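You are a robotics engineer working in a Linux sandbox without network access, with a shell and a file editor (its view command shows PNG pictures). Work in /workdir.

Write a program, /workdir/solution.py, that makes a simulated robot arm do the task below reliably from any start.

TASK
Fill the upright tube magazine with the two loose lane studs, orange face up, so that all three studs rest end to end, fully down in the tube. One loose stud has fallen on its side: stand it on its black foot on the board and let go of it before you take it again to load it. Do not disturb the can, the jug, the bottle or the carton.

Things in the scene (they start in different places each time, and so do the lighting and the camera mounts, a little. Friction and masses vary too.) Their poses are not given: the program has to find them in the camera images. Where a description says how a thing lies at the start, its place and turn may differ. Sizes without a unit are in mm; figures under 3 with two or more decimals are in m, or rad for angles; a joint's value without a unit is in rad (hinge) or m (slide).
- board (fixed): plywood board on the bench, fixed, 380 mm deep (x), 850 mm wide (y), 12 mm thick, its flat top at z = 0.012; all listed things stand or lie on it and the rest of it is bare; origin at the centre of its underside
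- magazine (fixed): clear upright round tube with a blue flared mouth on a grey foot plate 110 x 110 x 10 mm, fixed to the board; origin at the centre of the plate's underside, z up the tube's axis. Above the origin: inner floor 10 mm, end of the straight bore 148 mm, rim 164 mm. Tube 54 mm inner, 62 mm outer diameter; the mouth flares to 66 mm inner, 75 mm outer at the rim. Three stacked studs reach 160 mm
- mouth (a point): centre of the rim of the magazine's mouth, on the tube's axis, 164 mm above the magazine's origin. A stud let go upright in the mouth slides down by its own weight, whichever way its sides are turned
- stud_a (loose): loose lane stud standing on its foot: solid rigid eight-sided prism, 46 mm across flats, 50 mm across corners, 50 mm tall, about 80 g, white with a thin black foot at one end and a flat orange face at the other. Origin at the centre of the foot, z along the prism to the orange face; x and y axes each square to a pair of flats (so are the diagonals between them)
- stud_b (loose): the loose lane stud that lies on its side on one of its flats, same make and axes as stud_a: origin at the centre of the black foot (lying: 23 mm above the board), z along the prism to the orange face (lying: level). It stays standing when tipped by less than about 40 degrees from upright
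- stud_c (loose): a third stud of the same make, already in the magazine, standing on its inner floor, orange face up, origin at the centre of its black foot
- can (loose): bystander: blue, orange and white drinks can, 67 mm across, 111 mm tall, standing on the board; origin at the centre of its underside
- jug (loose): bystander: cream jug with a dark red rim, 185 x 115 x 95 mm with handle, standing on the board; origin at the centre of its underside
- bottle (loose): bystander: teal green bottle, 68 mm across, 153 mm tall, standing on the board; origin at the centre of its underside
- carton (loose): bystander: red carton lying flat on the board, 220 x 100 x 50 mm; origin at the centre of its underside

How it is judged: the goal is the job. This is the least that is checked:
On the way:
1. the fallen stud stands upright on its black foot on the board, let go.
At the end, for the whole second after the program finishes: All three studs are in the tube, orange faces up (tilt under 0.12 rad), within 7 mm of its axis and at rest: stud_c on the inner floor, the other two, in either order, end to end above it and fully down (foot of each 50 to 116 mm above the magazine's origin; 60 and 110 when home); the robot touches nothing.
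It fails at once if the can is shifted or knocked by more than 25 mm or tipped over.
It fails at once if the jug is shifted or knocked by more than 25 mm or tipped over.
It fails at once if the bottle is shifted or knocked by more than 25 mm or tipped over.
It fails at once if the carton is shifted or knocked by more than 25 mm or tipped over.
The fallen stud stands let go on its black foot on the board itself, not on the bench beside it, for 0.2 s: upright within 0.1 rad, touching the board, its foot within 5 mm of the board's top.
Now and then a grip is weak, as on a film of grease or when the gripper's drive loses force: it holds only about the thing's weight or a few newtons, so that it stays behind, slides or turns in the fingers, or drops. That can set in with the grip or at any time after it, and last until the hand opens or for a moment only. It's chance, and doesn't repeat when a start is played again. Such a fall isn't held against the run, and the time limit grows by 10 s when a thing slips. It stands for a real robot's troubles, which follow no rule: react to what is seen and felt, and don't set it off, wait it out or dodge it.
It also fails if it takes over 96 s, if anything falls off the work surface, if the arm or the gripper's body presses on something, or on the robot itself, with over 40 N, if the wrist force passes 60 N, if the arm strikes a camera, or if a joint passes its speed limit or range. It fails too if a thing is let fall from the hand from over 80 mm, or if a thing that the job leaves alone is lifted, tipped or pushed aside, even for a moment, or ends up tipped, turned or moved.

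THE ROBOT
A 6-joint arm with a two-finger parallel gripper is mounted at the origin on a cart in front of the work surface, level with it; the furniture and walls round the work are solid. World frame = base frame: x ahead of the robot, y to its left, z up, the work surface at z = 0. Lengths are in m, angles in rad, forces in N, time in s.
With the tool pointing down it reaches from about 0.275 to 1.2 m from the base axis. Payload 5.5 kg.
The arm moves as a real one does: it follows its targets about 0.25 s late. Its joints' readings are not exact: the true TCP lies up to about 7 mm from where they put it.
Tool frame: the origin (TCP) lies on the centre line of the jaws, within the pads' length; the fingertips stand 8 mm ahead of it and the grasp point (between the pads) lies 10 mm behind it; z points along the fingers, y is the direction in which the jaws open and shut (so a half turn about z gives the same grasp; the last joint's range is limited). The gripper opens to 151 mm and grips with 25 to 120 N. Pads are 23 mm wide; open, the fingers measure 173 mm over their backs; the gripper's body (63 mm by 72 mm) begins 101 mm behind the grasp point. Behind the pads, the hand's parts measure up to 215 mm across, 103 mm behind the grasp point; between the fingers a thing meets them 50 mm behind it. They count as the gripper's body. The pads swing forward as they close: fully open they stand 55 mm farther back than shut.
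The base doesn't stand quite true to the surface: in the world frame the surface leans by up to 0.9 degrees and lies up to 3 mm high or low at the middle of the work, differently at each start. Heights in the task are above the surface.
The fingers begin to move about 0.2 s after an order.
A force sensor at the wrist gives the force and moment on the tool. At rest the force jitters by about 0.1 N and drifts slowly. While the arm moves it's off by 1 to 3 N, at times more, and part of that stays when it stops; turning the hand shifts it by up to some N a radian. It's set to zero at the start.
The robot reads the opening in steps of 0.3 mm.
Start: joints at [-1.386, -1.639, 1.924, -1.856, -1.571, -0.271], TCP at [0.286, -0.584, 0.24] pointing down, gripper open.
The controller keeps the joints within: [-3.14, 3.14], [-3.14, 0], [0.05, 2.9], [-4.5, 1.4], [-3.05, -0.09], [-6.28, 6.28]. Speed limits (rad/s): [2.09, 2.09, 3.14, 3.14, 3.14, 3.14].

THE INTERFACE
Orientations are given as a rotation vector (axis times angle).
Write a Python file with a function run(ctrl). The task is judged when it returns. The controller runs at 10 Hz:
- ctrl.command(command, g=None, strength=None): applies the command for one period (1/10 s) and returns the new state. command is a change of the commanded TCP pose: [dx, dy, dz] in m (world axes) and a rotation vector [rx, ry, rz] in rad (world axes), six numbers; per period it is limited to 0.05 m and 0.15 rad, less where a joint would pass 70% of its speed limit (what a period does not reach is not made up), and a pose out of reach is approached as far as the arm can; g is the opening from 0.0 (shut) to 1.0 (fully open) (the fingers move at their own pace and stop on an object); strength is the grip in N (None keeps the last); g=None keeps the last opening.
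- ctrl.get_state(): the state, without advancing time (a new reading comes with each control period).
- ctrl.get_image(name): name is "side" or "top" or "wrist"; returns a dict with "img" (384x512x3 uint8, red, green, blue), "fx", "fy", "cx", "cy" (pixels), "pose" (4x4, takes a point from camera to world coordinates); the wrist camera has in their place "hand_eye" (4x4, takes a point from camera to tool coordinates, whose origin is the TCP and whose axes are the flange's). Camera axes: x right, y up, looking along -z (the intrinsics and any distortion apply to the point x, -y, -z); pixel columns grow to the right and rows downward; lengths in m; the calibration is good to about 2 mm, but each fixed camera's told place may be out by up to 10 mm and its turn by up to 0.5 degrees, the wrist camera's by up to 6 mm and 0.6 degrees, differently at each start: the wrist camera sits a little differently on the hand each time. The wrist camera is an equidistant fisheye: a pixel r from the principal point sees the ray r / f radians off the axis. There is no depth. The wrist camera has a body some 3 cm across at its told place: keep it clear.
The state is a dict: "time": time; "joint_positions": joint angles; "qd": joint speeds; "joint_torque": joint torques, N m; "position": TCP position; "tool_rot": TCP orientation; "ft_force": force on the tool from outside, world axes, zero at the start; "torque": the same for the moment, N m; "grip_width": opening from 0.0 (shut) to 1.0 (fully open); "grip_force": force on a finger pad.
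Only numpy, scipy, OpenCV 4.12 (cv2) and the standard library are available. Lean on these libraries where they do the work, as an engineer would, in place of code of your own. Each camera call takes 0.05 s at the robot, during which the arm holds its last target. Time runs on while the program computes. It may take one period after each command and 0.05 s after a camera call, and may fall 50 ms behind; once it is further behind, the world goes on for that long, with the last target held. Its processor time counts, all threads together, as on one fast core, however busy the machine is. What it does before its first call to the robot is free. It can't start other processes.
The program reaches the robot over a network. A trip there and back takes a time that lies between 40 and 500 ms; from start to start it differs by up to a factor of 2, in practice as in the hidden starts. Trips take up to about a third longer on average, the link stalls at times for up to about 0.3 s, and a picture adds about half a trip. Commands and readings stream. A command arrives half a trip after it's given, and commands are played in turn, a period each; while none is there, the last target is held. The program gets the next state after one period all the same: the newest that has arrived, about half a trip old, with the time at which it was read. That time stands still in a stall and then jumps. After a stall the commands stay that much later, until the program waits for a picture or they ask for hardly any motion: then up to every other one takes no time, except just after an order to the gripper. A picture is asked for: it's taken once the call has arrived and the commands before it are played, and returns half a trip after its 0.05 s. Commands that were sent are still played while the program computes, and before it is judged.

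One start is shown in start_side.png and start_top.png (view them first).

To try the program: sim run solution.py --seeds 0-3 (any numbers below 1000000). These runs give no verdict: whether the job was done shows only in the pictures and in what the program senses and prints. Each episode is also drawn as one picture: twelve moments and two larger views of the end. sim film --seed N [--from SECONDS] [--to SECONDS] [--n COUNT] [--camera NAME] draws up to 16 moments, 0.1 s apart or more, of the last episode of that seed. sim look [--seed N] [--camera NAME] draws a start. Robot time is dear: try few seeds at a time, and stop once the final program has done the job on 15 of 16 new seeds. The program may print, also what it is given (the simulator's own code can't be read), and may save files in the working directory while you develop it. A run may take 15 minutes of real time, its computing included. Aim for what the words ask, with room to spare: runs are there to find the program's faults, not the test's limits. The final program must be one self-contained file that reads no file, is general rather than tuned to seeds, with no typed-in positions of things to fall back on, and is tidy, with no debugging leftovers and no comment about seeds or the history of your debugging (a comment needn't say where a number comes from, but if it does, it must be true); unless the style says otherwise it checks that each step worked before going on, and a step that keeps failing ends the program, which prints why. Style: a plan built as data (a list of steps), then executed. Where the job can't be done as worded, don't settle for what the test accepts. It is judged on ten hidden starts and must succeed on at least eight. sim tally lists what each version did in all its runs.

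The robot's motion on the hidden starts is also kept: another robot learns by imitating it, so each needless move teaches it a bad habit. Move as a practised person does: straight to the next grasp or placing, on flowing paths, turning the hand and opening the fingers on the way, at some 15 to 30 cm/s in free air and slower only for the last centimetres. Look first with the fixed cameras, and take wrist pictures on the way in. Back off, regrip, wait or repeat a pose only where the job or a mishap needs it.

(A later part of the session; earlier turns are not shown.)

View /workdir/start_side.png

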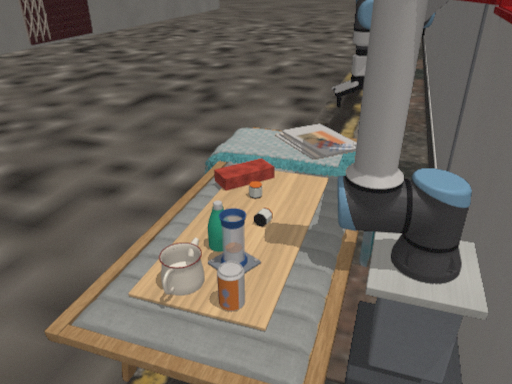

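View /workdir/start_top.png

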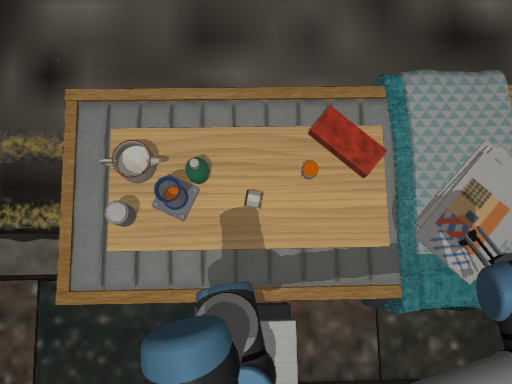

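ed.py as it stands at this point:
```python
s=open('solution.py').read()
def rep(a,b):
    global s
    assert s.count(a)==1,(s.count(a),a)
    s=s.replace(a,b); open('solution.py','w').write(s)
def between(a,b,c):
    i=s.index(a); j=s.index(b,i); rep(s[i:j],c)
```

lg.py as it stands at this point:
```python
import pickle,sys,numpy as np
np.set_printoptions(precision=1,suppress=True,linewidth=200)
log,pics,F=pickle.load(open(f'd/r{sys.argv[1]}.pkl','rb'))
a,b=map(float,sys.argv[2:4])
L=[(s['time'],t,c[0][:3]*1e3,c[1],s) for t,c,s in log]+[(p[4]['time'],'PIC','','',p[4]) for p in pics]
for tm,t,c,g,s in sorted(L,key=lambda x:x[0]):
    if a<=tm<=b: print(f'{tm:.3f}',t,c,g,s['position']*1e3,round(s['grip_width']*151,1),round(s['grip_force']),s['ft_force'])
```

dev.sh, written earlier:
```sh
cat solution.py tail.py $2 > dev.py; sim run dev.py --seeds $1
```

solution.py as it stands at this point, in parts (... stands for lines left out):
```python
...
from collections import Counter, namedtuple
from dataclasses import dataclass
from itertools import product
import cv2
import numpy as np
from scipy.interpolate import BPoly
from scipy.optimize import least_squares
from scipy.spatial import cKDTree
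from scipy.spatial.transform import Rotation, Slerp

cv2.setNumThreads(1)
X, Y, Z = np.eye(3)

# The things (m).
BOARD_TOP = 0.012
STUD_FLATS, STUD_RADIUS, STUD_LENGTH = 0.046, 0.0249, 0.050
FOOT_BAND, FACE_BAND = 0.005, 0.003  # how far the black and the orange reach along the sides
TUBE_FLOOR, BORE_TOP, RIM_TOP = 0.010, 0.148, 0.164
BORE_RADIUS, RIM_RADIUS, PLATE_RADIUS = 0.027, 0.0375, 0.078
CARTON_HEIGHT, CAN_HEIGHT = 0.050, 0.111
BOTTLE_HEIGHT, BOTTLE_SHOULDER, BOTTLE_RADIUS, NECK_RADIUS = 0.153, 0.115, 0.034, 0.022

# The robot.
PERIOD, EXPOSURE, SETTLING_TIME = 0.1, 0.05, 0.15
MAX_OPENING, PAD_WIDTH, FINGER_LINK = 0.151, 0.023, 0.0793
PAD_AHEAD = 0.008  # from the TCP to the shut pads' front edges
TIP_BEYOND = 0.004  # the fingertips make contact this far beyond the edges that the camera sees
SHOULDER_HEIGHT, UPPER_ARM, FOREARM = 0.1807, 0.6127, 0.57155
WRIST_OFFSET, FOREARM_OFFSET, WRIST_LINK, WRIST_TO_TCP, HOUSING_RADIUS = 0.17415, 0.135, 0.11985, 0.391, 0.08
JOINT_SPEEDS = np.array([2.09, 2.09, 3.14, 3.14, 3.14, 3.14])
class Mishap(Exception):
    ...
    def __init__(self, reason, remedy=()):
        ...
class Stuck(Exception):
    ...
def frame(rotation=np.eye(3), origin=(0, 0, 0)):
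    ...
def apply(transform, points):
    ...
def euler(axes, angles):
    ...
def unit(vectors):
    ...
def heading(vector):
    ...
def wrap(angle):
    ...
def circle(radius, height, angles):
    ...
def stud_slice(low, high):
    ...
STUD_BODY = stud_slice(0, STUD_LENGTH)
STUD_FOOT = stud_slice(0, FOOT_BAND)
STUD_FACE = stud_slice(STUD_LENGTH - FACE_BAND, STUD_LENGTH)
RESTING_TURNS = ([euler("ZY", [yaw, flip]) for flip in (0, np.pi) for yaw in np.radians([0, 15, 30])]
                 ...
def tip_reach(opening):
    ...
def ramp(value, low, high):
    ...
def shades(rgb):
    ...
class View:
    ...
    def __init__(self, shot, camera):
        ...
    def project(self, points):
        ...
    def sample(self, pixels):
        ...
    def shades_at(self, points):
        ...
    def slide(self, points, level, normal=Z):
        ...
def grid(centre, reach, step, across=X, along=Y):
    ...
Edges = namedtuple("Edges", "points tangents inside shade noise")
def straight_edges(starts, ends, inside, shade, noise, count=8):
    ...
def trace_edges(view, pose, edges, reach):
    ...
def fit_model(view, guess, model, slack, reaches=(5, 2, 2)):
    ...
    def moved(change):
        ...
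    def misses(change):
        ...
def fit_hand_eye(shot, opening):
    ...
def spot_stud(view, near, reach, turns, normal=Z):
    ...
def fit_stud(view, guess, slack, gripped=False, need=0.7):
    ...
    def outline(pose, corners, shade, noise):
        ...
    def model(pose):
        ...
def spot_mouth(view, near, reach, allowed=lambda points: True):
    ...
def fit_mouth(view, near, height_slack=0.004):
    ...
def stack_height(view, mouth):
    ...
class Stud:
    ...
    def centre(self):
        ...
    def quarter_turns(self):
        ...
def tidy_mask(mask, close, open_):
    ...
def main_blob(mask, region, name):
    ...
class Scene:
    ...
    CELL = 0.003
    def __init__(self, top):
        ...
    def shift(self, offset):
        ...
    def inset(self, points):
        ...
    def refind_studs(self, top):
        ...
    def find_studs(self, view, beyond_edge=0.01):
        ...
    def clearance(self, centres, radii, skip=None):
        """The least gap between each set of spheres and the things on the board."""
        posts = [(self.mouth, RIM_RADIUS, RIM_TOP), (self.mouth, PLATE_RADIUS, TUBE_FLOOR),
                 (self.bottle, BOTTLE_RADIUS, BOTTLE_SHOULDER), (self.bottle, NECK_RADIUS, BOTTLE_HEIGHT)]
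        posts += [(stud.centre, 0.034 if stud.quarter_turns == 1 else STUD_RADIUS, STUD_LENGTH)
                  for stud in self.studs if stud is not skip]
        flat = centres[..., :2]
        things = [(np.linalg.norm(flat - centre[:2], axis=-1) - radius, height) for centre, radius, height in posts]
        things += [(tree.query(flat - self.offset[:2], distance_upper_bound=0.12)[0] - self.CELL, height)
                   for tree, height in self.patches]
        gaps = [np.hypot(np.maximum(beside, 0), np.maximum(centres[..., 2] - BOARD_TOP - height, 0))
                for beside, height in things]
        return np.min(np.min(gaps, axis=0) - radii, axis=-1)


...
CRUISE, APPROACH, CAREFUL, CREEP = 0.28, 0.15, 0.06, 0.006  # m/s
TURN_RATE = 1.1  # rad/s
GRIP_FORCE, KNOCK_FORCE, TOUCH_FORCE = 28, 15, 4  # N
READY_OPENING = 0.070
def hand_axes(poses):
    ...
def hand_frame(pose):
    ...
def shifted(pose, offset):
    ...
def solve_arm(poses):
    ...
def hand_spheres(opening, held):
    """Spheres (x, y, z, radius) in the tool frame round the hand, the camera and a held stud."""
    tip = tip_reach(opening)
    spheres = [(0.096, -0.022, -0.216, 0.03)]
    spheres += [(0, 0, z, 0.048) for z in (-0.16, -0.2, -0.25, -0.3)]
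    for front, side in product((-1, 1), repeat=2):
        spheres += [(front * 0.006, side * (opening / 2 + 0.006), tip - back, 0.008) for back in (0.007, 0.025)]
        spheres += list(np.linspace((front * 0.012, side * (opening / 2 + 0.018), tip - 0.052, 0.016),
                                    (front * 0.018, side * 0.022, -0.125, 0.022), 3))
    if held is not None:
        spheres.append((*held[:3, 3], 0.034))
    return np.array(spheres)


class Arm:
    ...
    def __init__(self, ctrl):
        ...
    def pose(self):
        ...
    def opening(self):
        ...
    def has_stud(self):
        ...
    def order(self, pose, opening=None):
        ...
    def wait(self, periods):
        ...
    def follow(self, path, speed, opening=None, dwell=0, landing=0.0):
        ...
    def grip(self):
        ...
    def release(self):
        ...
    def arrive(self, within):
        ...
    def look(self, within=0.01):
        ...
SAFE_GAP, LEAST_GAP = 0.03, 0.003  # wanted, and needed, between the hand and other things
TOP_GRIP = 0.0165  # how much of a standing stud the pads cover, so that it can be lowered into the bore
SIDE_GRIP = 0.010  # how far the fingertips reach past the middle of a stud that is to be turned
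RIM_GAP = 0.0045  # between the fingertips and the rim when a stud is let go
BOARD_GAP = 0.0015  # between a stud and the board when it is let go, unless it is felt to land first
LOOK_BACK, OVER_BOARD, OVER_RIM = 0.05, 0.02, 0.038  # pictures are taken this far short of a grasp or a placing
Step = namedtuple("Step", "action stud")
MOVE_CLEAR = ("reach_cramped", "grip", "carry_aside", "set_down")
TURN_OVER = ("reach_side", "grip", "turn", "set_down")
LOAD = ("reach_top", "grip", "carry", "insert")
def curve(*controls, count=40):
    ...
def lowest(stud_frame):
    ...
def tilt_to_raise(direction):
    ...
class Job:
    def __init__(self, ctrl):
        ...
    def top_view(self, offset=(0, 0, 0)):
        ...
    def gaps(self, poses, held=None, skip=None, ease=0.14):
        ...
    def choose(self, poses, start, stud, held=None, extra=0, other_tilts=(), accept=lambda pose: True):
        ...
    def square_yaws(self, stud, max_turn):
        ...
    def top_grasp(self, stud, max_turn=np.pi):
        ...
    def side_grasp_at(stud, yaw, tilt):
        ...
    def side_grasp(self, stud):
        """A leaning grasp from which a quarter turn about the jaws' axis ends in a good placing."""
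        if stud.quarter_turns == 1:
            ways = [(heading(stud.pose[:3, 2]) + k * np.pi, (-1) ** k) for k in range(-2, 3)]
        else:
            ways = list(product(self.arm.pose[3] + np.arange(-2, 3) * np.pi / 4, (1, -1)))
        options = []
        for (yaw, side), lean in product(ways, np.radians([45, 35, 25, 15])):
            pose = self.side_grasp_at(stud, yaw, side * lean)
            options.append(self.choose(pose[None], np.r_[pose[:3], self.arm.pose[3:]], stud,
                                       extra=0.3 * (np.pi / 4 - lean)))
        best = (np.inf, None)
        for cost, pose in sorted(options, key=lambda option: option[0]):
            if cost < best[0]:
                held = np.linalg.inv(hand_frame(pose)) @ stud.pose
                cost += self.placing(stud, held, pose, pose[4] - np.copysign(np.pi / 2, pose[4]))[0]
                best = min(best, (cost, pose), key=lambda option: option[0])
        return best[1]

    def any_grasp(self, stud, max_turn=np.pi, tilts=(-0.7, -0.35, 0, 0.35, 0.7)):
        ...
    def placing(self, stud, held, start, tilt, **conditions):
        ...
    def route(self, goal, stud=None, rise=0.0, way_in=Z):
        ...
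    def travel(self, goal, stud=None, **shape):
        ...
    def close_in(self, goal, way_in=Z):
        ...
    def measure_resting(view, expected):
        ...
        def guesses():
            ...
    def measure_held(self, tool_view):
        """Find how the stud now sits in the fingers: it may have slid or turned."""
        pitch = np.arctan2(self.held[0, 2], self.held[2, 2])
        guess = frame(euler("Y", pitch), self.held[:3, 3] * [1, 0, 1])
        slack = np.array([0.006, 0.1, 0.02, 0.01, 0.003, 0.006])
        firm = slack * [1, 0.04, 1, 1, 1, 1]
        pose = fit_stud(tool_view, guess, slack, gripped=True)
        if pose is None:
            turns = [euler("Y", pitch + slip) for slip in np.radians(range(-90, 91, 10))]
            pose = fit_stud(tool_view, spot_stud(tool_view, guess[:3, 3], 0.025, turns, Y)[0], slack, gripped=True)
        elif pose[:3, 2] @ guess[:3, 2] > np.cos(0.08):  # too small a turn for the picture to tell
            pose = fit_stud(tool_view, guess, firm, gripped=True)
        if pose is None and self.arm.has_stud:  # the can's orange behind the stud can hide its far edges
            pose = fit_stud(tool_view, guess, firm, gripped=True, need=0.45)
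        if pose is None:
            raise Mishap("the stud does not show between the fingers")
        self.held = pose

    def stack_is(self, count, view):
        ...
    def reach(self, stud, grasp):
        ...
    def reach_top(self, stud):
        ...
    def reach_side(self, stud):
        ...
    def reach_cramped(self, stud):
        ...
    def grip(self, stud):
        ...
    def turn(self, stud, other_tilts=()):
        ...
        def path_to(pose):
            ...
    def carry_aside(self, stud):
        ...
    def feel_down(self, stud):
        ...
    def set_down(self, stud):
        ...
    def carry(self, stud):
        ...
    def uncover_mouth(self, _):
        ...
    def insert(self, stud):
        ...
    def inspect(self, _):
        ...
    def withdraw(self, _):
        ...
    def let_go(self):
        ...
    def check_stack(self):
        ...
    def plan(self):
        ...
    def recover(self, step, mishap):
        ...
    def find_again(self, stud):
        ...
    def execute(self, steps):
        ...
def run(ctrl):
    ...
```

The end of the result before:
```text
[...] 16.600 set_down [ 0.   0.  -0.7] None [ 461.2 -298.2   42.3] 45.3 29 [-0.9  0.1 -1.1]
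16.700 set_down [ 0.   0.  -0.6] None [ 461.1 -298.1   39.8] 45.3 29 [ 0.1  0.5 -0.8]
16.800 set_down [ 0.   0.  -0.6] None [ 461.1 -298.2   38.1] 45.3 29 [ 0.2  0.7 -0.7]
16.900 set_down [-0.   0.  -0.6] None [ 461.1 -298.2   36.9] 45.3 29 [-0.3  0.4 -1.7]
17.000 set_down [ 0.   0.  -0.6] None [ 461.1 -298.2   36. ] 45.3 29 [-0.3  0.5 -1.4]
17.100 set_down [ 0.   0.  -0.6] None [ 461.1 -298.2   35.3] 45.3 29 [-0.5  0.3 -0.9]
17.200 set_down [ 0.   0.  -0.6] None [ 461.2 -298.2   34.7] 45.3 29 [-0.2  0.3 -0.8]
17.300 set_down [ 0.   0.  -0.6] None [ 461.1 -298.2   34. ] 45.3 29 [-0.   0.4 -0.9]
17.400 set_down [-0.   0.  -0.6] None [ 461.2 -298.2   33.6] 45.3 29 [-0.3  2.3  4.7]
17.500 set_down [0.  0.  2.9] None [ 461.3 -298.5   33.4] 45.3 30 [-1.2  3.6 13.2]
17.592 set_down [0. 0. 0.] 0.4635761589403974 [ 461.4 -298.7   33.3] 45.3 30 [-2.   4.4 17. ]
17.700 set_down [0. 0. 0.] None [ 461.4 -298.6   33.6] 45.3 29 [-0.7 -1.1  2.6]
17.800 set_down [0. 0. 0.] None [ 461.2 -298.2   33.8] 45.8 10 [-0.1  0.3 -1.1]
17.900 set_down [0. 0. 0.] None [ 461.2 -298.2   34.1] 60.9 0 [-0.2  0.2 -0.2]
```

```bash
cd /workdir; python3 - <<'E'
import re,collections
s=open('solution.py').read()
c=collections.Counter(re.findall(r'\w+',s))
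print([k for k in c if c[k]==1 and (k.isupper() and len(k)>3 or f'def {k}(' in s)], max(map(len,s.splitlines())))
E
sim run solution.py --seeds 3000-3007 | grep -v -E "printed|drawn"; sim run solution.py --seeds 3008-3015 | grep -v -E "printed|drawn"; sim tally | tail -2
python3 - <<'E'
import cv2,glob,numpy as np
T=[cv2.imread(glob.glob(f'/workdir/pics/film_*_{s}.png')[-1]) for s in range(3000,3016)]
T=[np.hstack([cv2.resize(t[810:970,230:390],(260,260)),cv2.resize(t[520:660,970:1090],(223,260))]) for t in T]
cv2.imwrite('/workdir/a.png',np.vstack([np.hstack(T[i:i+4]) for i in range(0,16,4)]))
E
```

View /workdir/a.png

```text
['BORE_TOP', 'BORE_RADIUS', 'INTER_LINEAR', 'INTER_AREA', 'TM_SQDIFF_NORMED', 'BORDER_REPLICATE', 'MORPH_CLOSE', 'MORPH_OPEN', 'DIST_L2'] 119
seed 3000: ran (27.09 s, 0.39 s of it while the program computed)
  peaks (forces smoothed over 0.04 s; joint_speed as a share of its limit): {'wrist_N': 14.9, 'joint_speed': 0.53}
    Done: three studs are seen fully down in the magazine.
seed 3001: ran (32.2 s, 0.92 s of it while the program computed)
  peaks (forces smoothed over 0.04 s; joint_speed as a share of its limit): {'wrist_N': 10.5, 'joint_speed': 0.53}
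    21.7 s, carry: the stud slipped out of the fingers
    Done: three studs are seen fully down in the magazine.
seed 3002: ran (25.94 s, 0.36 s of it while the program computed)
  peaks (forces smoothed over 0.04 s; joint_speed as a share of its limit): {'wrist_N': 14.73, 'joint_speed': 0.33}
    Done: three studs are seen fully down in the magazine.
seed 3003: ran (26.49 s, 0.36 s of it while the program computed)
  peaks (forces smoothed over 0.04 s; joint_speed as a share of its limit): {'wrist_N': 18.8, 'joint_speed': 0.54}
    Done: three studs are seen fully down in the magazine.
seed 3004: ran (27.04 s, 0.32 s of it while the program computed)
  peaks (forces smoothed over 0.04 s; joint_speed as a share of its limit): {'wrist_N': 17.27, 'joint_speed': 0.38}
    Done: three studs are seen fully down in the magazine.
seed 3005: ran (26.5 s, 0.27 s of it while the program computed)
  peaks (forces smoothed over 0.04 s; joint_speed as a share of its limit): {'wrist_N': 12.13, 'joint_speed': 0.36}
    Done: three studs are seen fully down in the magazine.
seed 3006: ran (25.79 s, 0.31 s of it while the program computed)
  peaks (forces smoothed over 0.04 s; joint_speed as a share of its limit): {'wrist_N': 13.8, 'joint_speed': 0.41}
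    Done: three studs are seen fully down in the magazine.
seed 3007: ran (28.17 s, 0.33 s of it while the program computed)
  peaks (forces smoothed over 0.04 s; joint_speed as a share of its limit): {'wrist_N': 10.36, 'joint_speed': 0.39}
    Done: three studs are seen fully down in the magazine.
8 run
seed 3008: ran (27.81 s, 0.23 s of it while the program computed)
  peaks (forces smoothed over 0.04 s; joint_speed as a share of its limit): {'wrist_N': 14.78, 'joint_speed': 0.44}
    Done: three studs are seen fully down in the magazine.
seed 3009: ran (25.93 s, 0.43 s of it while the program computed)
  peaks (forces smoothed over 0.04 s; joint_speed as a share of its limit): {'wrist_N': 11.58, 'joint_speed': 0.38}
    Done: three studs are seen fully down in the magazine.
seed 3010: ran (26.26 s, 0.24 s of it while the program computed)
  peaks (forces smoothed over 0.04 s; joint_speed as a share of its limit): {'wrist_N': 11.26, 'joint_speed': 0.41}
    Done: three studs are seen fully down in the magazine.
seed 3011: ran (26.48 s, 0.23 s of it while the program computed)
  peaks (forces smoothed over 0.04 s; joint_speed as a share of its limit): {'wrist_N': 10.31, 'joint_speed': 0.44}
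    Done: three studs are seen fully down in the magazine.
seed 3012: ran (24.85 s, 0.26 s of it while the program computed)
  peaks (forces smoothed over 0.04 s; joint_speed as a share of its limit): {'wrist_N': 11.86, 'joint_speed': 0.43}
    Done: three studs are seen fully down in the magazine.
seed 3013: ran (31.0 s, 0.6 s of it while the program computed)
  peaks (forces smoothed over 0.04 s; joint_speed as a share of its limit): {'wrist_N': 14.02, 'joint_speed': 0.42}
    20.6 s, carry: the stud slipped out of the fingers
    Done: three studs are seen fully down in the magazine.
seed 3014: ran (28.86 s, 1.77 s of it while the program computed)
  peaks (forces smoothed over 0.04 s; joint_speed as a share of its limit): {'wrist_N': 10.66, 'joint_speed': 0.33}
    11.6 s, reach_side: the stud is not where it was expected
    16.9 s, reach_side: the stud is not where it was expected
    22.1 s, reach_side: the stud is not where it was expected
    27.4 s, reach_side: the stud is not where it was expected
    Stopped: the step 'reach_side' does not work: the stud is not where it was expected.
seed 3015: ran (25.73 s, 0.24 s of it while the program computed)
  peaks (forces smoothed over 0.04 s; joint_speed as a share of its limit): {'wrist_N': 12.61, 'joint_speed': 0.43}
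    Done: three studs are seen fully down in the magazine.
8 run
version 27, dev.py: 2 runs, on seeds 123,149; peak wrist force 17 N, highest fall 54 mm, largest shift of a thing to be left alone 0 mm
version 28, solution.py as it stands: 16 runs, on seeds 3000-3015; peak wrist force 19 N, highest fall 54 mm, largest shift of a thing to be left alone 0 mm
```

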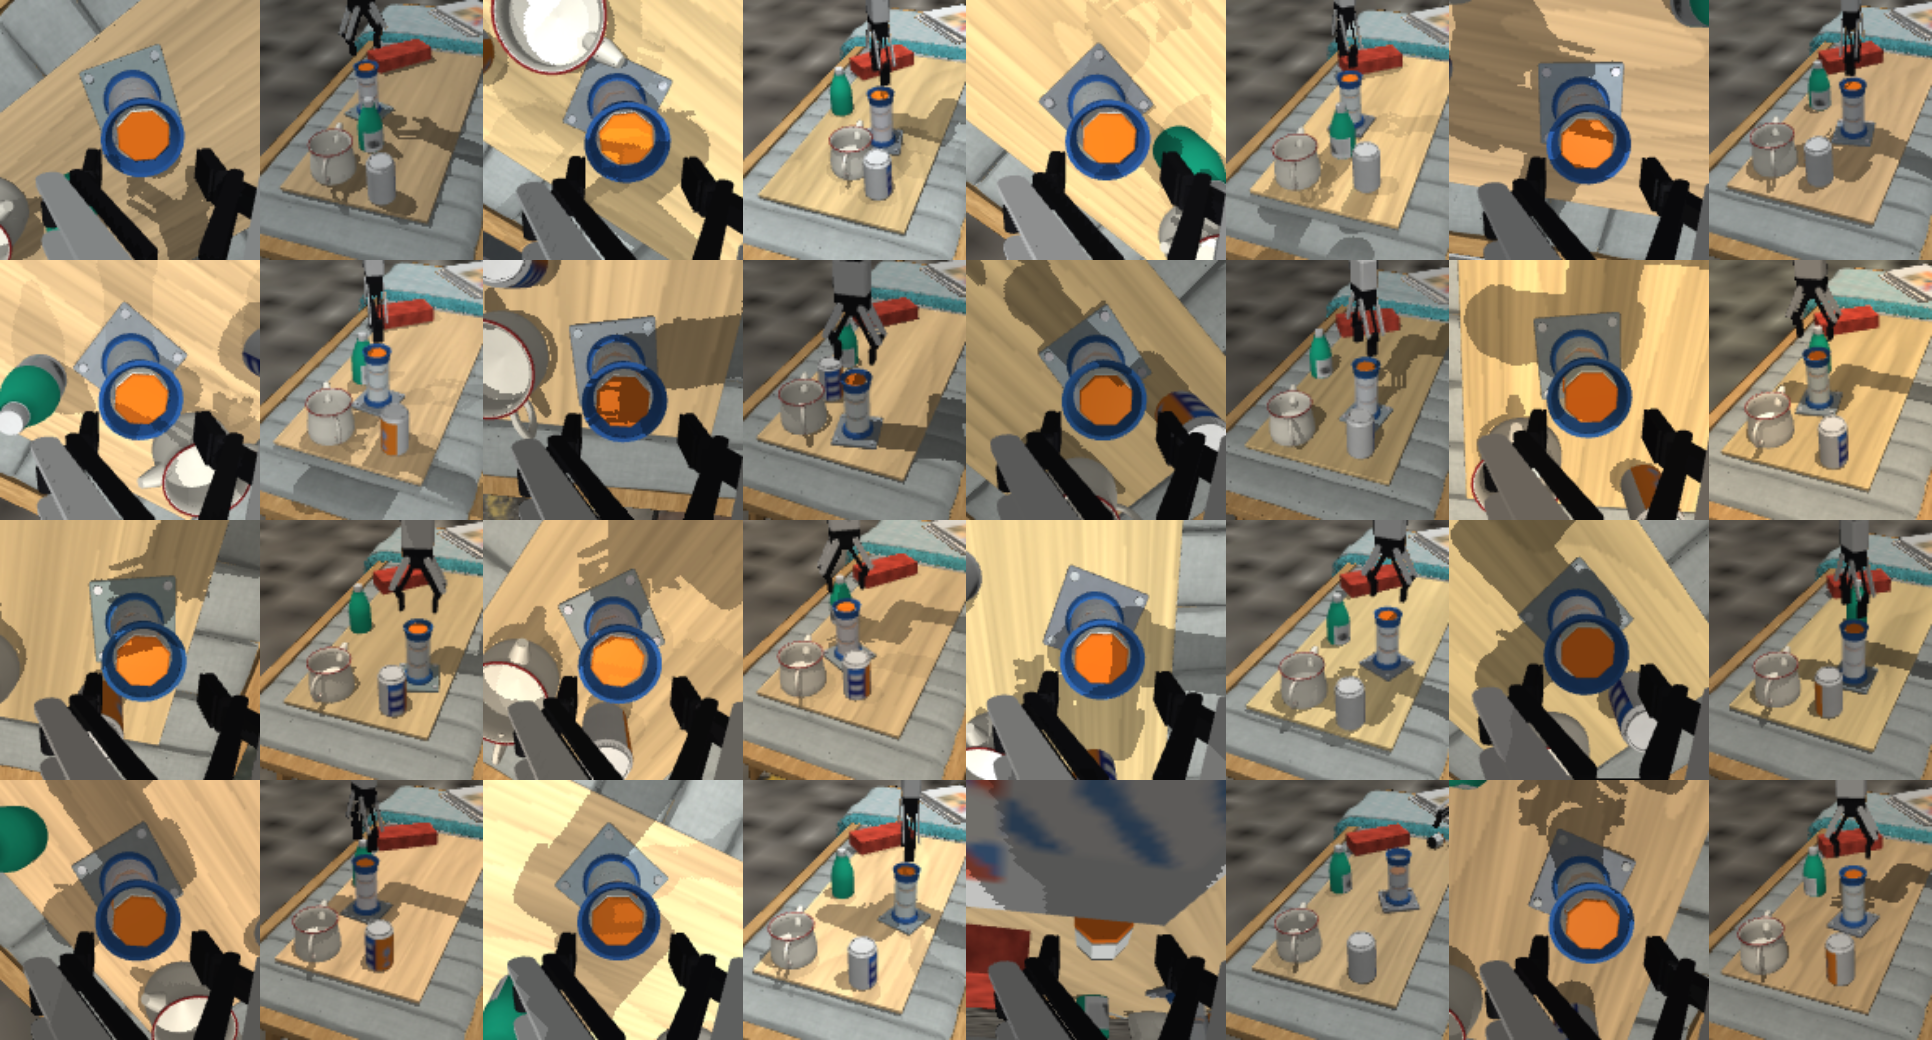

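```bash
cd /workdir; python3 - <<'E'
import pickle
from solution import *
np.set_printoptions(precision=3,suppress=True)
log,pics,F=pickle.load(open('d/r40153.pkl','rb'));H=fit_hand_eye(pics[1][2],.1509)
V=[View(p[2],frame(Rotation.from_rotvec(p[4]['tool_rot']).as_matrix(),p[4]['position'])@H) for p in pics[1:5]]
px=lambda i,p:(np.array(p)-[1024*(i%2),768*(i//2)])/2
def tri(o):
    r=least_squares(lambda x:np.concatenate([V[i].project(x)-px(i,p) for i,p in o]),[.3,-.6,0]);print(r.x,r.fun)
tri([(0,(353,370)),(1,(1514,510))]);tri([(0,(648,258)),(1,(1396,365))]);tri([(1,(1125,528)),(2,(103,1378))]);tri([(0,(605,462)),(1,(1562,358)),(2,(443,1272))])
T=[]
for i in (0,6,10,14):
    s,im=pickle.load(open(f'd/s{i}.pkl','rb'));v=View(im['top'],im['top']['pose']);r,g,b=np.moveaxis(v.rgb,-1,0)
    I=im['top']['img'][...,::-1].copy();I[tidy_mask((g-r)/(g+r+20)>.15,1,3)>0]=(255,0,255);T.append(np.vstack([im['top']['img'][40:340,330:,::-1],I[40:340,330:]]))
T.append(cv2.resize(im['side']['img'][100:220,200:380,::-1],None,fx=5,fy=5))
cv2.imwrite('a.png',np.hstack(T))
E
```

View /workdir/a.png

```text
[ 0.389 -0.501  0.091] [-0.546 -1.101  1.209 -1.192]
[ 0.249 -0.65   0.087] [-0.401 -0.852  1.125 -1.124]
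[ 0.476 -1.016 -0.035] [ 0.395  0.079 -0.477 -0.147]
[ 0.173 -0.479  0.011] [-0.173 -0.47   0.782  0.613 -0.392 -1.466]
```

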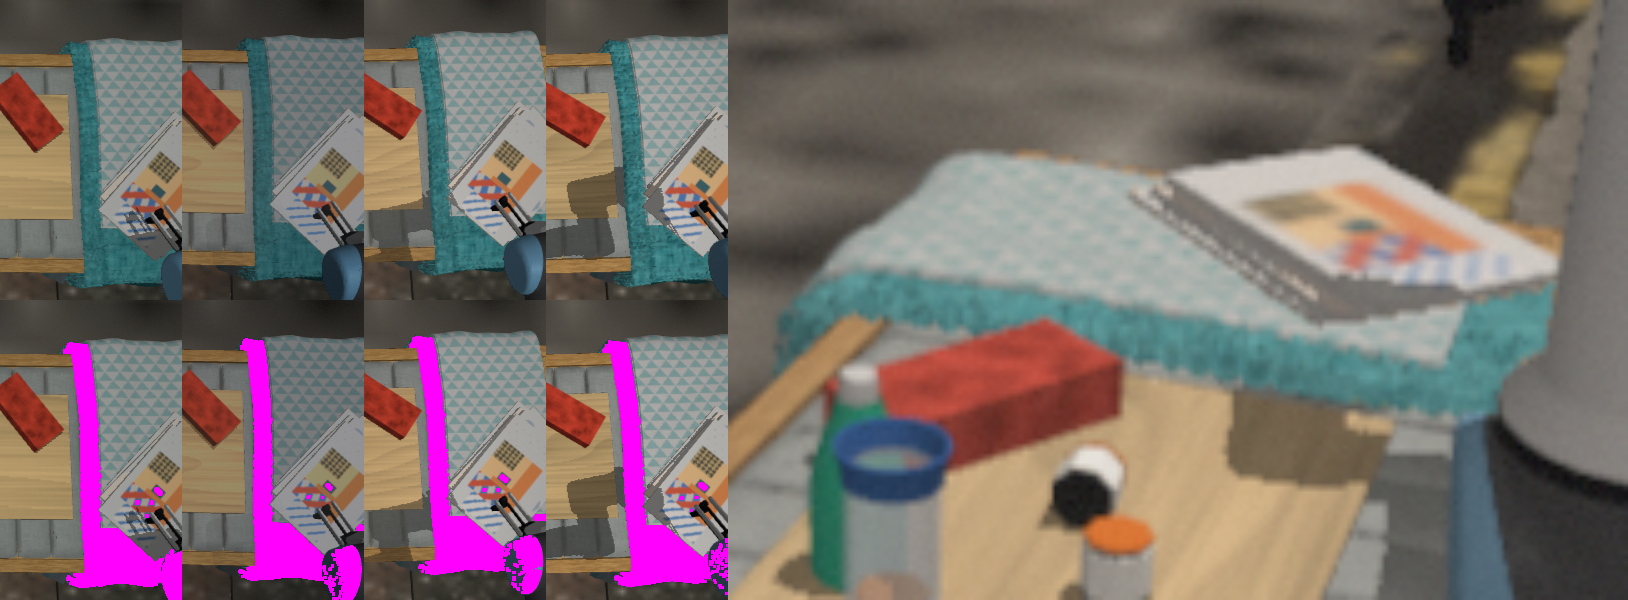

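```bash
cd /workdir; python3 - <<'E'
from ed import *
rep('TUBE_FLOOR, BORE_TOP, RIM_TOP = 0.010, 0.148, 0.164\nBORE_RADIUS, RIM_RADIUS, PLATE_RADIUS = 0.027, 0.0375, 0.078','TUBE_FLOOR, RIM_TOP, RIM_RADIUS, PLATE_RADIUS = 0.010, 0.164, 0.0375, 0.078')
rep('\n# The robot.','PILE = ((0.02, 0.04), (0.05, 0.08))  # blanket and papers: distance past the board\'s end, height above the board\n\n# The robot.')
rep('''        gaps = [np.hypot(''','''        long_axis = self.board[:3, np.argmax(self.half_size)]
        past_end = np.abs((centres - self.board[:3, 3]) @ long_axis) - self.half_size.max()
        things += [(distance - past_end, height) for distance, height in PILE]
        gaps = [np.hypot(''')
rep('and the things on the board."""','and the things on and beside the board."""')
rep('''            options.append(self.choose(''','''            sight_line = np.linspace(self.arm.hand_eye[:3, 3] - LOOK_BACK * Z, STUD_REACH * X, 30)[:-4]
            hidden = self.scene.clearance(apply(hand_frame(pose), sight_line), LEAST_GAP, stud) < 0
            options.append(self.choose(''')
rep('extra=0.3 * (np.pi / 4 - lean)','extra=0.3 * (np.pi / 4 - lean + hidden)')
rep('STUD_LENGTH = 0.046, 0.0249, 0.050\n','STUD_LENGTH = 0.046, 0.0249, 0.050\nSTUD_REACH = 0.034  # from its middle to the edge of an end\n')
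rep('(stud.centre, 0.034 if','(stud.centre, STUD_REACH if')
rep('(*held[:3, 3], 0.034)','(*held[:3, 3], STUD_REACH)')
rep('''        if pose is None:
            raise Mishap("the stud is not where''','''        if pose is None:  # something may be in the line of sight
            self.travel(shifted(lookout, LOOK_BACK * Z))
            pose = self.measure_resting(self.arm.look()[0], stud.pose)
        if pose is None:
            raise Mishap("the stud is not where''')
E
python3 t9.py | grep -E "there|G-?[0-9] | -?[123]5\. .*\]"; bash dev.sh 3014 | cut -c1-150;  bash dev.sh 122 | cut -c1-150
```

```text
102 99/0 G99 28/7 8/8 G34 32/7 [-36.  25.   0.   0.  60.] 33/0 G32 29/7
105 71/0 G67 28/7 8/14 G8 8/11 [-36.  25. -40. -40. -20.] 29/0 G66 26/8
108 92/0 G89 28/10 8/7 G33 33/7 [-132.   35.    0.    0.    0.] 24/0 G78 28/7
112 84/0 G81 28/10 8/15 G24 22/7 [-60.  35.   0.   0.  20.] 28/0 G57 28/15
113 51/0 G40 8/8 8/7 G25 25/7 [-84.  35.   0.   0.   0.] 48/0 G48 28/7
114 45/0 G38 14/25 8/8 G12 15/10 [-36.  15.   0.  40.  40.] 33/0 G59 29/7
121 48/0 G37 27/31 8/8 G28 28/7 [132. -25.   0.   0. -20.] 63/0 G80 28/10
122 40/0 G24 14/31 8/11 G20 21/10 [-84.  25. -40.   0. -20.] 27/0 G44 28/7
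123 98/0 G96 28/7 there is no room for the hand round the stud
124 27/0 G12 10/20 8/32 G13 19/79 [-72.  15.   0.  40. -60.] 25/0 G45 29/15
125 43/0 G32 28/57 8/32 G99 15/37 [-156.   15.    0. -160.    0.] 15/0 G99 29/25
129 36/0 G24 23/7 8/11 G6 8/48 [-72.  15. -40.   0.  80.] 37/0 G65 28/7
131 99/0 G99 28/7 8/29 G21 5/13 [-144.   25.    0.  -80.  -40.] 38/0 G68 27/9
133 71/0 G68 28/10 8/10 G33 33/7 [-108.   35.    0.    0.    0.] 54/0 G62 28/7
136 90/0 G99 28/7 8/7 G33 33/7 [-72.  35.   0.   0. -20.] 82/0 G81 28/7
140 82/0 G61 28/7 8/10 G43 26/14 [-144.   35.  -80.   40.   40.] 34/0 G80 28/10
143 99/0 G99 28/7 8/30 G32 33/7 [-24.  35.   0.   0. -20.] 76/0 G87 28/7
144 54/0 G34 28/7 8/7 G99 57/7 [-156.   35.    0.    0.    0.] 41/0 G99 28/7
148 53/0 G49 25/10 8/27 G5 7/52 [-72.  15. -80.   0.  80.] 43/0 G91 28/7
151 44/0 G38 9/8 8/30 G29 30/7 [-24.  35.   0.   0.  60.] 47/0 G49 28/7
155 99/0 G99 28/7 8/8 G13 22/10 [-132.   15.    0.   40.  -20.] 32/0 G53 28/7
158 34/0 G28 26/26 8/10 G33 33/7 [-132.   35.    0.    0.    0.] 40/0 G90 28/7
seed 3014: ran (27.38 s, 0.68 s of it while the program computed)
  peaks (forces smoothed over 0.04 s; joint_speed as a share of its limit): {'wrist_N': 10.86, 'joint_speed': 0.46}
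  printed:
      3.5 reach_top [ 586.5 -148.2  102.1  -45.     0. ] F[2.5 0.7 1.4] stud [ 589.6 -168.5   37.4] ground 12.1 [[1.0, 0.84]]
      5.2 grip      [ 589.6 -168.5   54.5  -48.8    0. ] F[-2.4  2.3  9.8] w 44.7 f 31 []
      6.8 carry     [486.2   1.  258.8 -48.8   0. ] F[-2.8  2.5 10.5] fmin 30 []
       stack 112
      9.3 insert    [485.6   4.8 187.4 -48.8   0. ] F[-0.8  1.3 -0.7] held [-0.6  0.3 18.4] tilt -0.7 mouth [485.2   4.4 175.9] [[1.0, 0.23], [1.0, 0.
     11.8 reach_side[ 459.9 -407.3   84.3 -120.    15. ] F[-1.6 -1.5  2.4] stud [ 465.9 -399.2   38.5] ground 15.0 [[1.0, 1.0]]
     13.3 grip      [ 466.1 -398.9   37.2 -119.    15. ] F[-2.8  1.9  9.3] w 45.0 f 30 []
     15.2 turn      [ 426.1 -398.9   60.1 -139.   -75. ] F[-3.1  2.2 10.2] fmin 29 []
     17.7 set_down  [ 426.1 -398.9   43.  -139.   -74.2] F[ 0.6  1.1 -1.2] held [-1.1  0.5  1.2] tilt -74.4 [[0.98, 0.5], [0.98, 0.52]]
     19.8 reach_top [ 424.9 -399.2   60.1 -139.     0. ] F[ 1.1  1.9 -1.1] stud [ 428.8 -396.2   40.1] ground 15.0 [[1.0, 0.91]]
     20.8 grip      [ 428.8 -396.2   57.2 -139.2    0. ] F[-0.8  0.1  4.7] w 45.0 f 30 []
     22.9 carry     [ 485.2    4.4  256.1 -139.2    0. ] F[-1.1  0.1  4.9] fmin 29 []
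       stack 160
     25.4 insert    [ 486.9    4.3  187.5 -139.2    0. ] F[0.2 1.2 1.5] held [-0.2  0.1 17.5] tilt 0.1 mouth [487.1   4.7 175.5] [[1.0, 0.5], [1.0, 0.
    Done: three studs are seen fully down in the magazine.
    d/r97275.pkl
seed 3014 drawn, picture: /workdir/pics/film_85_3014.png
1 run
seed 122: ran (29.4 s, 0.33 s of it while the program computed)
  peaks (forces smoothed over 0.04 s; joint_speed as a share of its limit): {'wrist_N': 10.27, 'joint_speed': 0.52}
  printed:
      3.8 reach_top [ 608.   -48.2  102.1 -150.     0. ] F[-1.5  2.3  2.3] stud [621.6 -44.5  38.2] ground 13.0 [[1.0, 0.9]]
      5.3 grip      [ 621.6  -44.5   55.3 -144.4    0. ] F[-2.8  1.3  9.4] w 45.0 f 30 []
      7.2 carry     [ 511.7  205.4  259.5 -144.4    0. ] F[-2.8  1.2  9.8] fmin 29 []
       stack 103
      9.9 insert    [ 510.5  206.2  186.1 -144.4    0. ] F[-0.4  0.9 -1.4] held [-0.6  0.3 18.6] tilt -0.2 mouth [511.4 206.9 174.9] [[1.0, 0.19], [1.
     13.2 reach_side[ 507.9 -426.2   82.2  -96.    25. ] F[ 2.2 -2.2  1.4] stud [ 509.  -407.2   38.8] ground 15.4 [[1.0, 1.0]]
     14.7 grip      [ 509.  -406.6   37.5  -89.2   25. ] F[-1.7 -0.5  8. ] w 45.0 f 29 []
     16.6 turn      [ 469.  -366.6   60.1  -89.2  -65. ] F[-1.8 -0.2  8.4] fmin 29 []
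     19.1 set_down  [ 469.  -366.6   43.4  -89.2  -63.7] F[ 0.6  0.2 -2.1] held [-1.2  0.4  1.1] tilt -62.7 [[0.88, 0.44], [0.94, 0.48]]
     21.2 reach_top [ 468.5 -366.8   60.6  -89.2    0. ] F[ 1.2 -1.4 -0.1] stud [ 466.7 -359.5   39.7] ground 14.5 [[1.0, 0.95]]
     22.2 grip      [ 466.7 -359.5   56.8  -89.3    0. ] F[ 0.6 -0.3  4. ] w 44.7 f 30 []
     24.9 carry     [511.4 206.9 255.2 -89.3   0. ] F[0.1 0.1 3.9] fmin 29 []
       stack 159
     27.4 insert    [510.1 206.7 187.  -89.3   0. ] F[ 0.5  0.3 -1.4] held [-0.3  0.2 18. ] tilt 0.4 mouth [510.  207.2 174.9] [[1.0, 0.33], [1.0, 0.3
    Done: three studs are seen fully down in the magazine.
    d/r22986.pkl
seed 122 drawn, picture: /workdir/pics/film_86_122.png
1 run
```

```bash
cd /workdir; sim run solution.py --seeds 4000-4007 | grep -v -E "printed|drawn"; sim run solution.py --seeds 4008-4015 | grep -v -E "printed|drawn"; sim tally | tail -2
python3 - <<'E'
import cv2,glob,numpy as np
T=[cv2.imread(glob.glob(f'/workdir/pics/film_*_{s}.png')[-1]) for s in range(4000,4016)]
T=[np.hstack([cv2.resize(t[810:970,230:390],(260,260)),cv2.resize(t[520:660,970:1090],(223,260))]) for t in T]
cv2.imwrite('/workdir/a.png',np.vstack([np.hstack(T[i:i+4]) for i in range(0,16,4)]))
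E
grep -n -i -E "seed|print|open\(|pickle" solution.py
```

View /workdir/a.png

```text
seed 4000: ran (26.4 s, 0.57 s of it while the program computed)
  peaks (forces smoothed over 0.04 s; joint_speed as a share of its limit): {'wrist_N': 11.65, 'joint_speed': 0.37}
    Done: three studs are seen fully down in the magazine.
seed 4001: ran (29.1 s, 0.27 s of it while the program computed)
  peaks (forces smoothed over 0.04 s; joint_speed as a share of its limit): {'wrist_N': 11.5, 'joint_speed': 0.4}
    Done: three studs are seen fully down in the magazine.
seed 4002: ran (31.29 s, 0.97 s of it while the program computed)
  peaks (forces smoothed over 0.04 s; joint_speed as a share of its limit): {'wrist_N': 12.53, 'joint_speed': 0.44}
    20.9 s, carry: the stud slipped out of the fingers
    Done: three studs are seen fully down in the magazine.
seed 4003: ran (36.19 s, 0.52 s of it while the program computed)
  peaks (forces smoothed over 0.04 s; joint_speed as a share of its limit): {'wrist_N': 11.86, 'joint_speed': 0.43}
    9.6 s, reach_side: there is no room for the hand round the stud
    Done: three studs are seen fully down in the magazine.
seed 4004: ran (25.96 s, 0.26 s of it while the program computed)
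  peaks (forces smoothed over 0.04 s; joint_speed as a share of its limit): {'wrist_N': 13.37, 'joint_speed': 0.47}
    Done: three studs are seen fully down in the magazine.
seed 4005: ran (27.85 s, 0.24 s of it while the program computed)
  peaks (forces smoothed over 0.04 s; joint_speed as a share of its limit): {'wrist_N': 12.53, 'joint_speed': 0.54}
    Done: three studs are seen fully down in the magazine.
seed 4006: ran (26.47 s, 0.4 s of it while the program computed)
  peaks (forces smoothed over 0.04 s; joint_speed as a share of its limit): {'wrist_N': 10.73, 'joint_speed': 0.41}
    Done: three studs are seen fully down in the magazine.
seed 4007: ran (31.66 s, 0.69 s of it while the program computed)
  peaks (forces smoothed over 0.04 s; joint_speed as a share of its limit): {'wrist_N': 11.87, 'joint_speed': 0.52}
    21.0 s, carry: the stud slipped out of the fingers
    Done: three studs are seen fully down in the magazine.
8 run
seed 4008: ran (26.17 s, 0.57 s of it while the program computed)
  peaks (forces smoothed over 0.04 s; joint_speed as a share of its limit): {'wrist_N': 11.58, 'joint_speed': 0.41}
    Done: three studs are seen fully down in the magazine.
seed 4009: ran (26.5 s, 0.34 s of it while the program computed)
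  peaks (forces smoothed over 0.04 s; joint_speed as a share of its limit): {'wrist_N': 13.84, 'joint_speed': 0.45}
    Done: three studs are seen fully down in the magazine.
seed 4010: ran (28.51 s, 0.51 s of it while the program computed)
  peaks (forces smoothed over 0.04 s; joint_speed as a share of its limit): {'wrist_N': 14.02, 'joint_speed': 0.53}
    Done: three studs are seen fully down in the magazine.
seed 4011: ran (28.87 s, 0.23 s of it while the program computed)
  peaks (forces smoothed over 0.04 s; joint_speed as a share of its limit): {'wrist_N': 9.42, 'joint_speed': 0.55}
    Done: three studs are seen fully down in the magazine.
seed 4012: ran (25.9 s, 0.17 s of it while the program computed)
  peaks (forces smoothed over 0.04 s; joint_speed as a share of its limit): {'wrist_N': 13.18, 'joint_speed': 0.49}
    Done: three studs are seen fully down in the magazine.
seed 4013: ran (31.99 s, 0.65 s of it while the program computed)
  peaks (forces smoothed over 0.04 s; joint_speed as a share of its limit): {'wrist_N': 11.38, 'joint_speed': 0.35}
    21.3 s, carry: the stud slipped out of the fingers
    Done: three studs are seen fully down in the magazine.
seed 4014: ran (26.83 s, 0.21 s of it while the program computed)
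  peaks (forces smoothed over 0.04 s; joint_speed as a share of its limit): {'wrist_N': 13.89, 'joint_speed': 0.46}
    Done: three studs are seen fully down in the magazine.
seed 4015: ran (26.0 s, 0.42 s of it while the program computed)
  peaks (forces smoothed over 0.04 s; joint_speed as a share of its limit): {'wrist_N': 13.32, 'joint_speed': 0.5}
    Done: three studs are seen fully down in the magazine.
8 run
version 29, dev.py: 2 runs, on seeds 122,3014; peak wrist force 11 N, highest fall 45 mm, largest shift of a thing to be left alone 0 mm
version 30, solution.py as it stands: 16 runs, on seeds 4000-4015; peak wrist force 14 N, highest fall 54 mm, largest shift of a thing to be left alone 0 mm
406:        footprint = carton.astype(np.uint8)
407:        cv2.fillConvexPoly(footprint, cv2.convexHull(cv2.findNonZero(footprint)), 1)
408:        self.patches = [(cKDTree(points[footprint > 0][::2, :2]), CARTON_HEIGHT),
1032:                print(f"{self.arm.state['time']:.1f} s, {step.action}: {mishap}")
1045:        print("Done: three studs are seen fully down in the magazine.")
1047:        print(f"Stopped: {reason}.")
```

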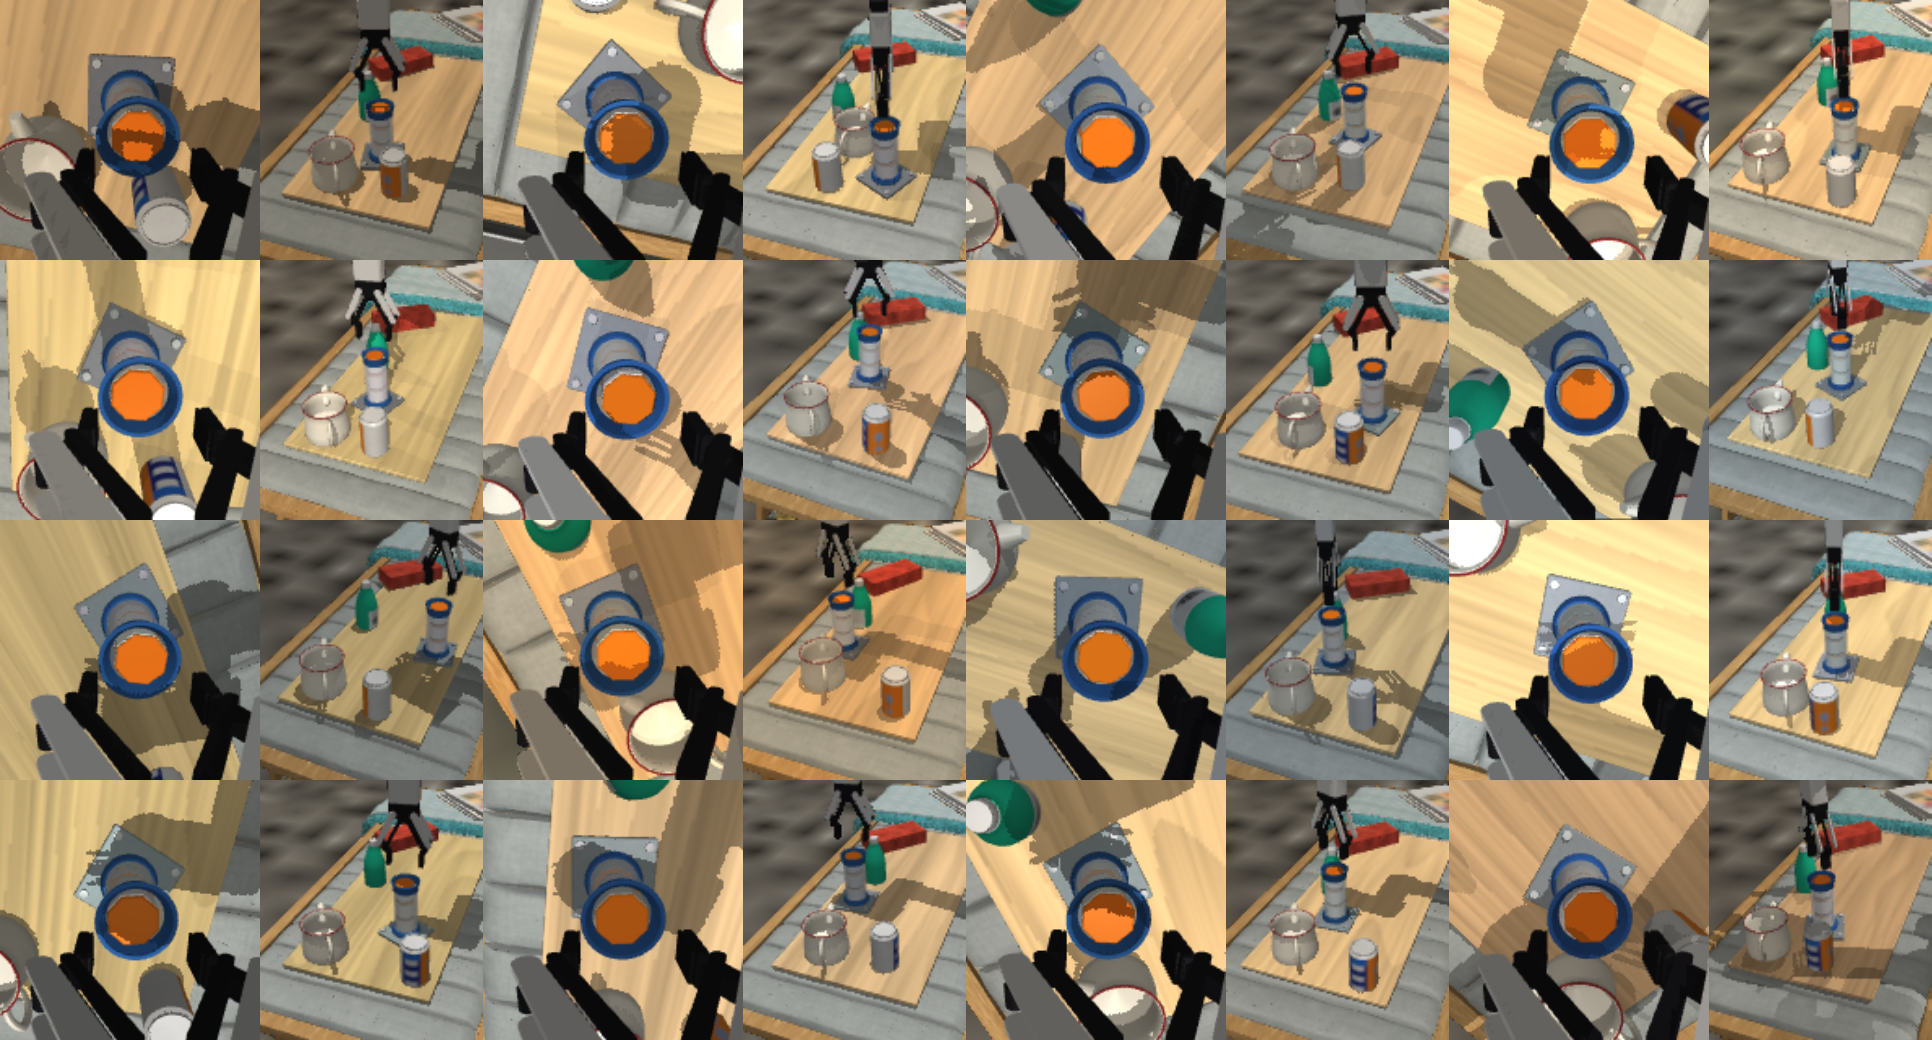

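```bash
cd /workdir; python3 lg.py 25607 20.2 21.1 | cut -c1-90; f=$(sim film --seed 4007 --from 19.8 --to 21.2 --n 8 --camera wrist | sed 's/picture: //'); cp $f check.png; mkdir -p dev; mv d lk t?.py t1?.py dev.py dev.sh ed.py old.py inj* low.py lg.py mont.py probe.py explore.py show.py tail.py touch.py wall.py a.png b.png c.png top.png side.png wrist.png dev/; rm -rf __pycache__; ls
```

View /workdir/check.png

```text
20.258 grip [0. 0. 0.] None [ 430.3 -158.    53.3] 45.0 30 [-1.   0.4  4.9]
20.350 grip [0. 0. 0.] None [ 430.3 -158.    53.3] 45.0 30 [-2.3  1.3  7.2]
20.458 carry [0.1 0.1 3.6] None [ 430.3 -158.    53.2] 45.0 30 [-0.4 -0.   3.3]
20.558 carry [ 0.5  0.5 10.7] None [ 430.1 -157.9   53.1] 45.8 5 [-0.2 -0.5 -0.8]
20.658 carry [ 2.3  2.3 17.6] None [ 430.1 -157.7   54.6] 45.8 5 [-0.4 -0.3 -1.3]
20.758 carry [ 5.9  5.9 23.6] None [ 430.3 -157.4   59.6] 45.8 4 [-0.3 -0.6 -0.9]
20.858 carry [ 9.4  9.4 23.7] None [ 431.6 -156.3   69.6] 45.0 0 [ 0.1 -0.   0.1]
20.958 carry [11.9 11.9 21.3] None [ 434.9 -153.6   85.2] 19.6 0 [-1.6 -1.7 -1.2]
21.050 carry [ 6.   5.9 10.7] None [ 440.3 -148.9  102.8] 0.6 0 [-1.9 -1.2  0.4]
check.png
dev
pics
solution.py
start_side.png
start_top.png
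```

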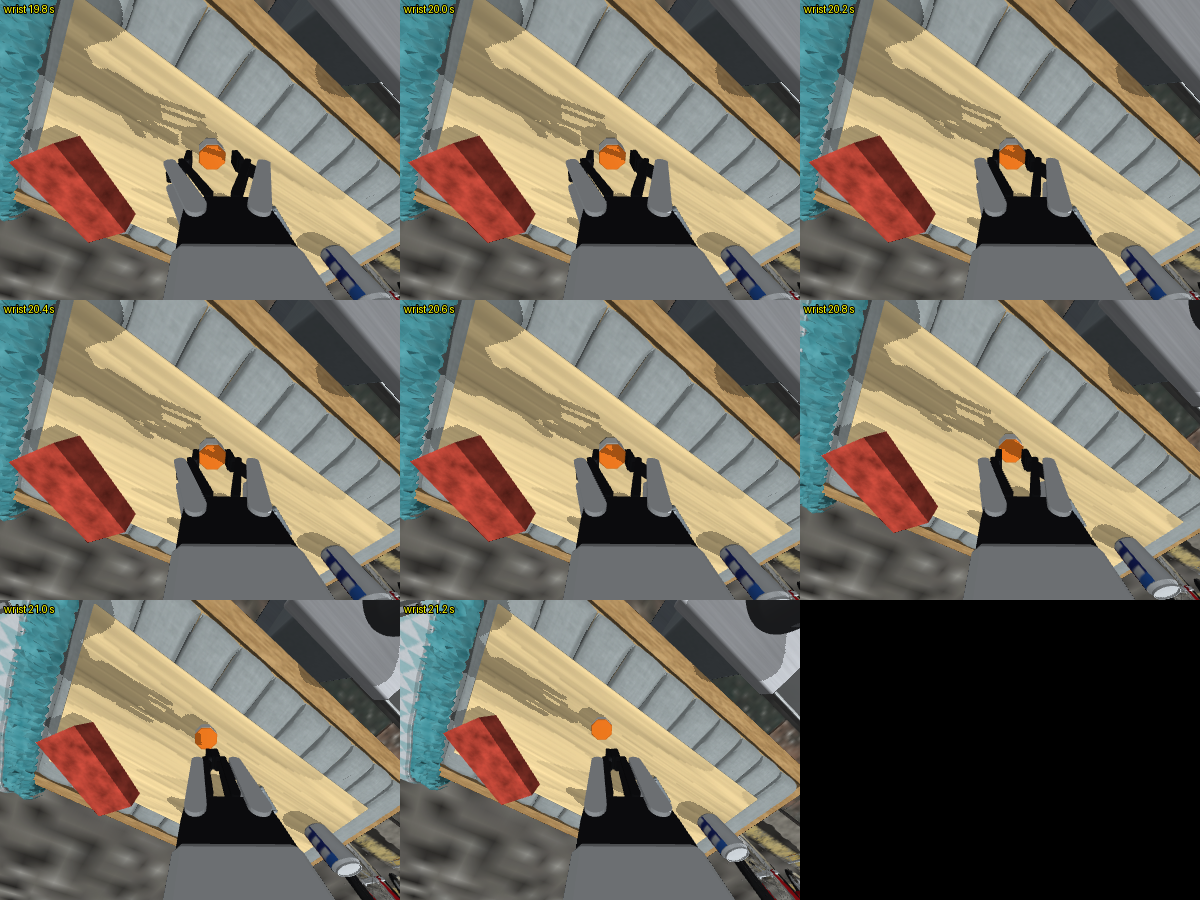

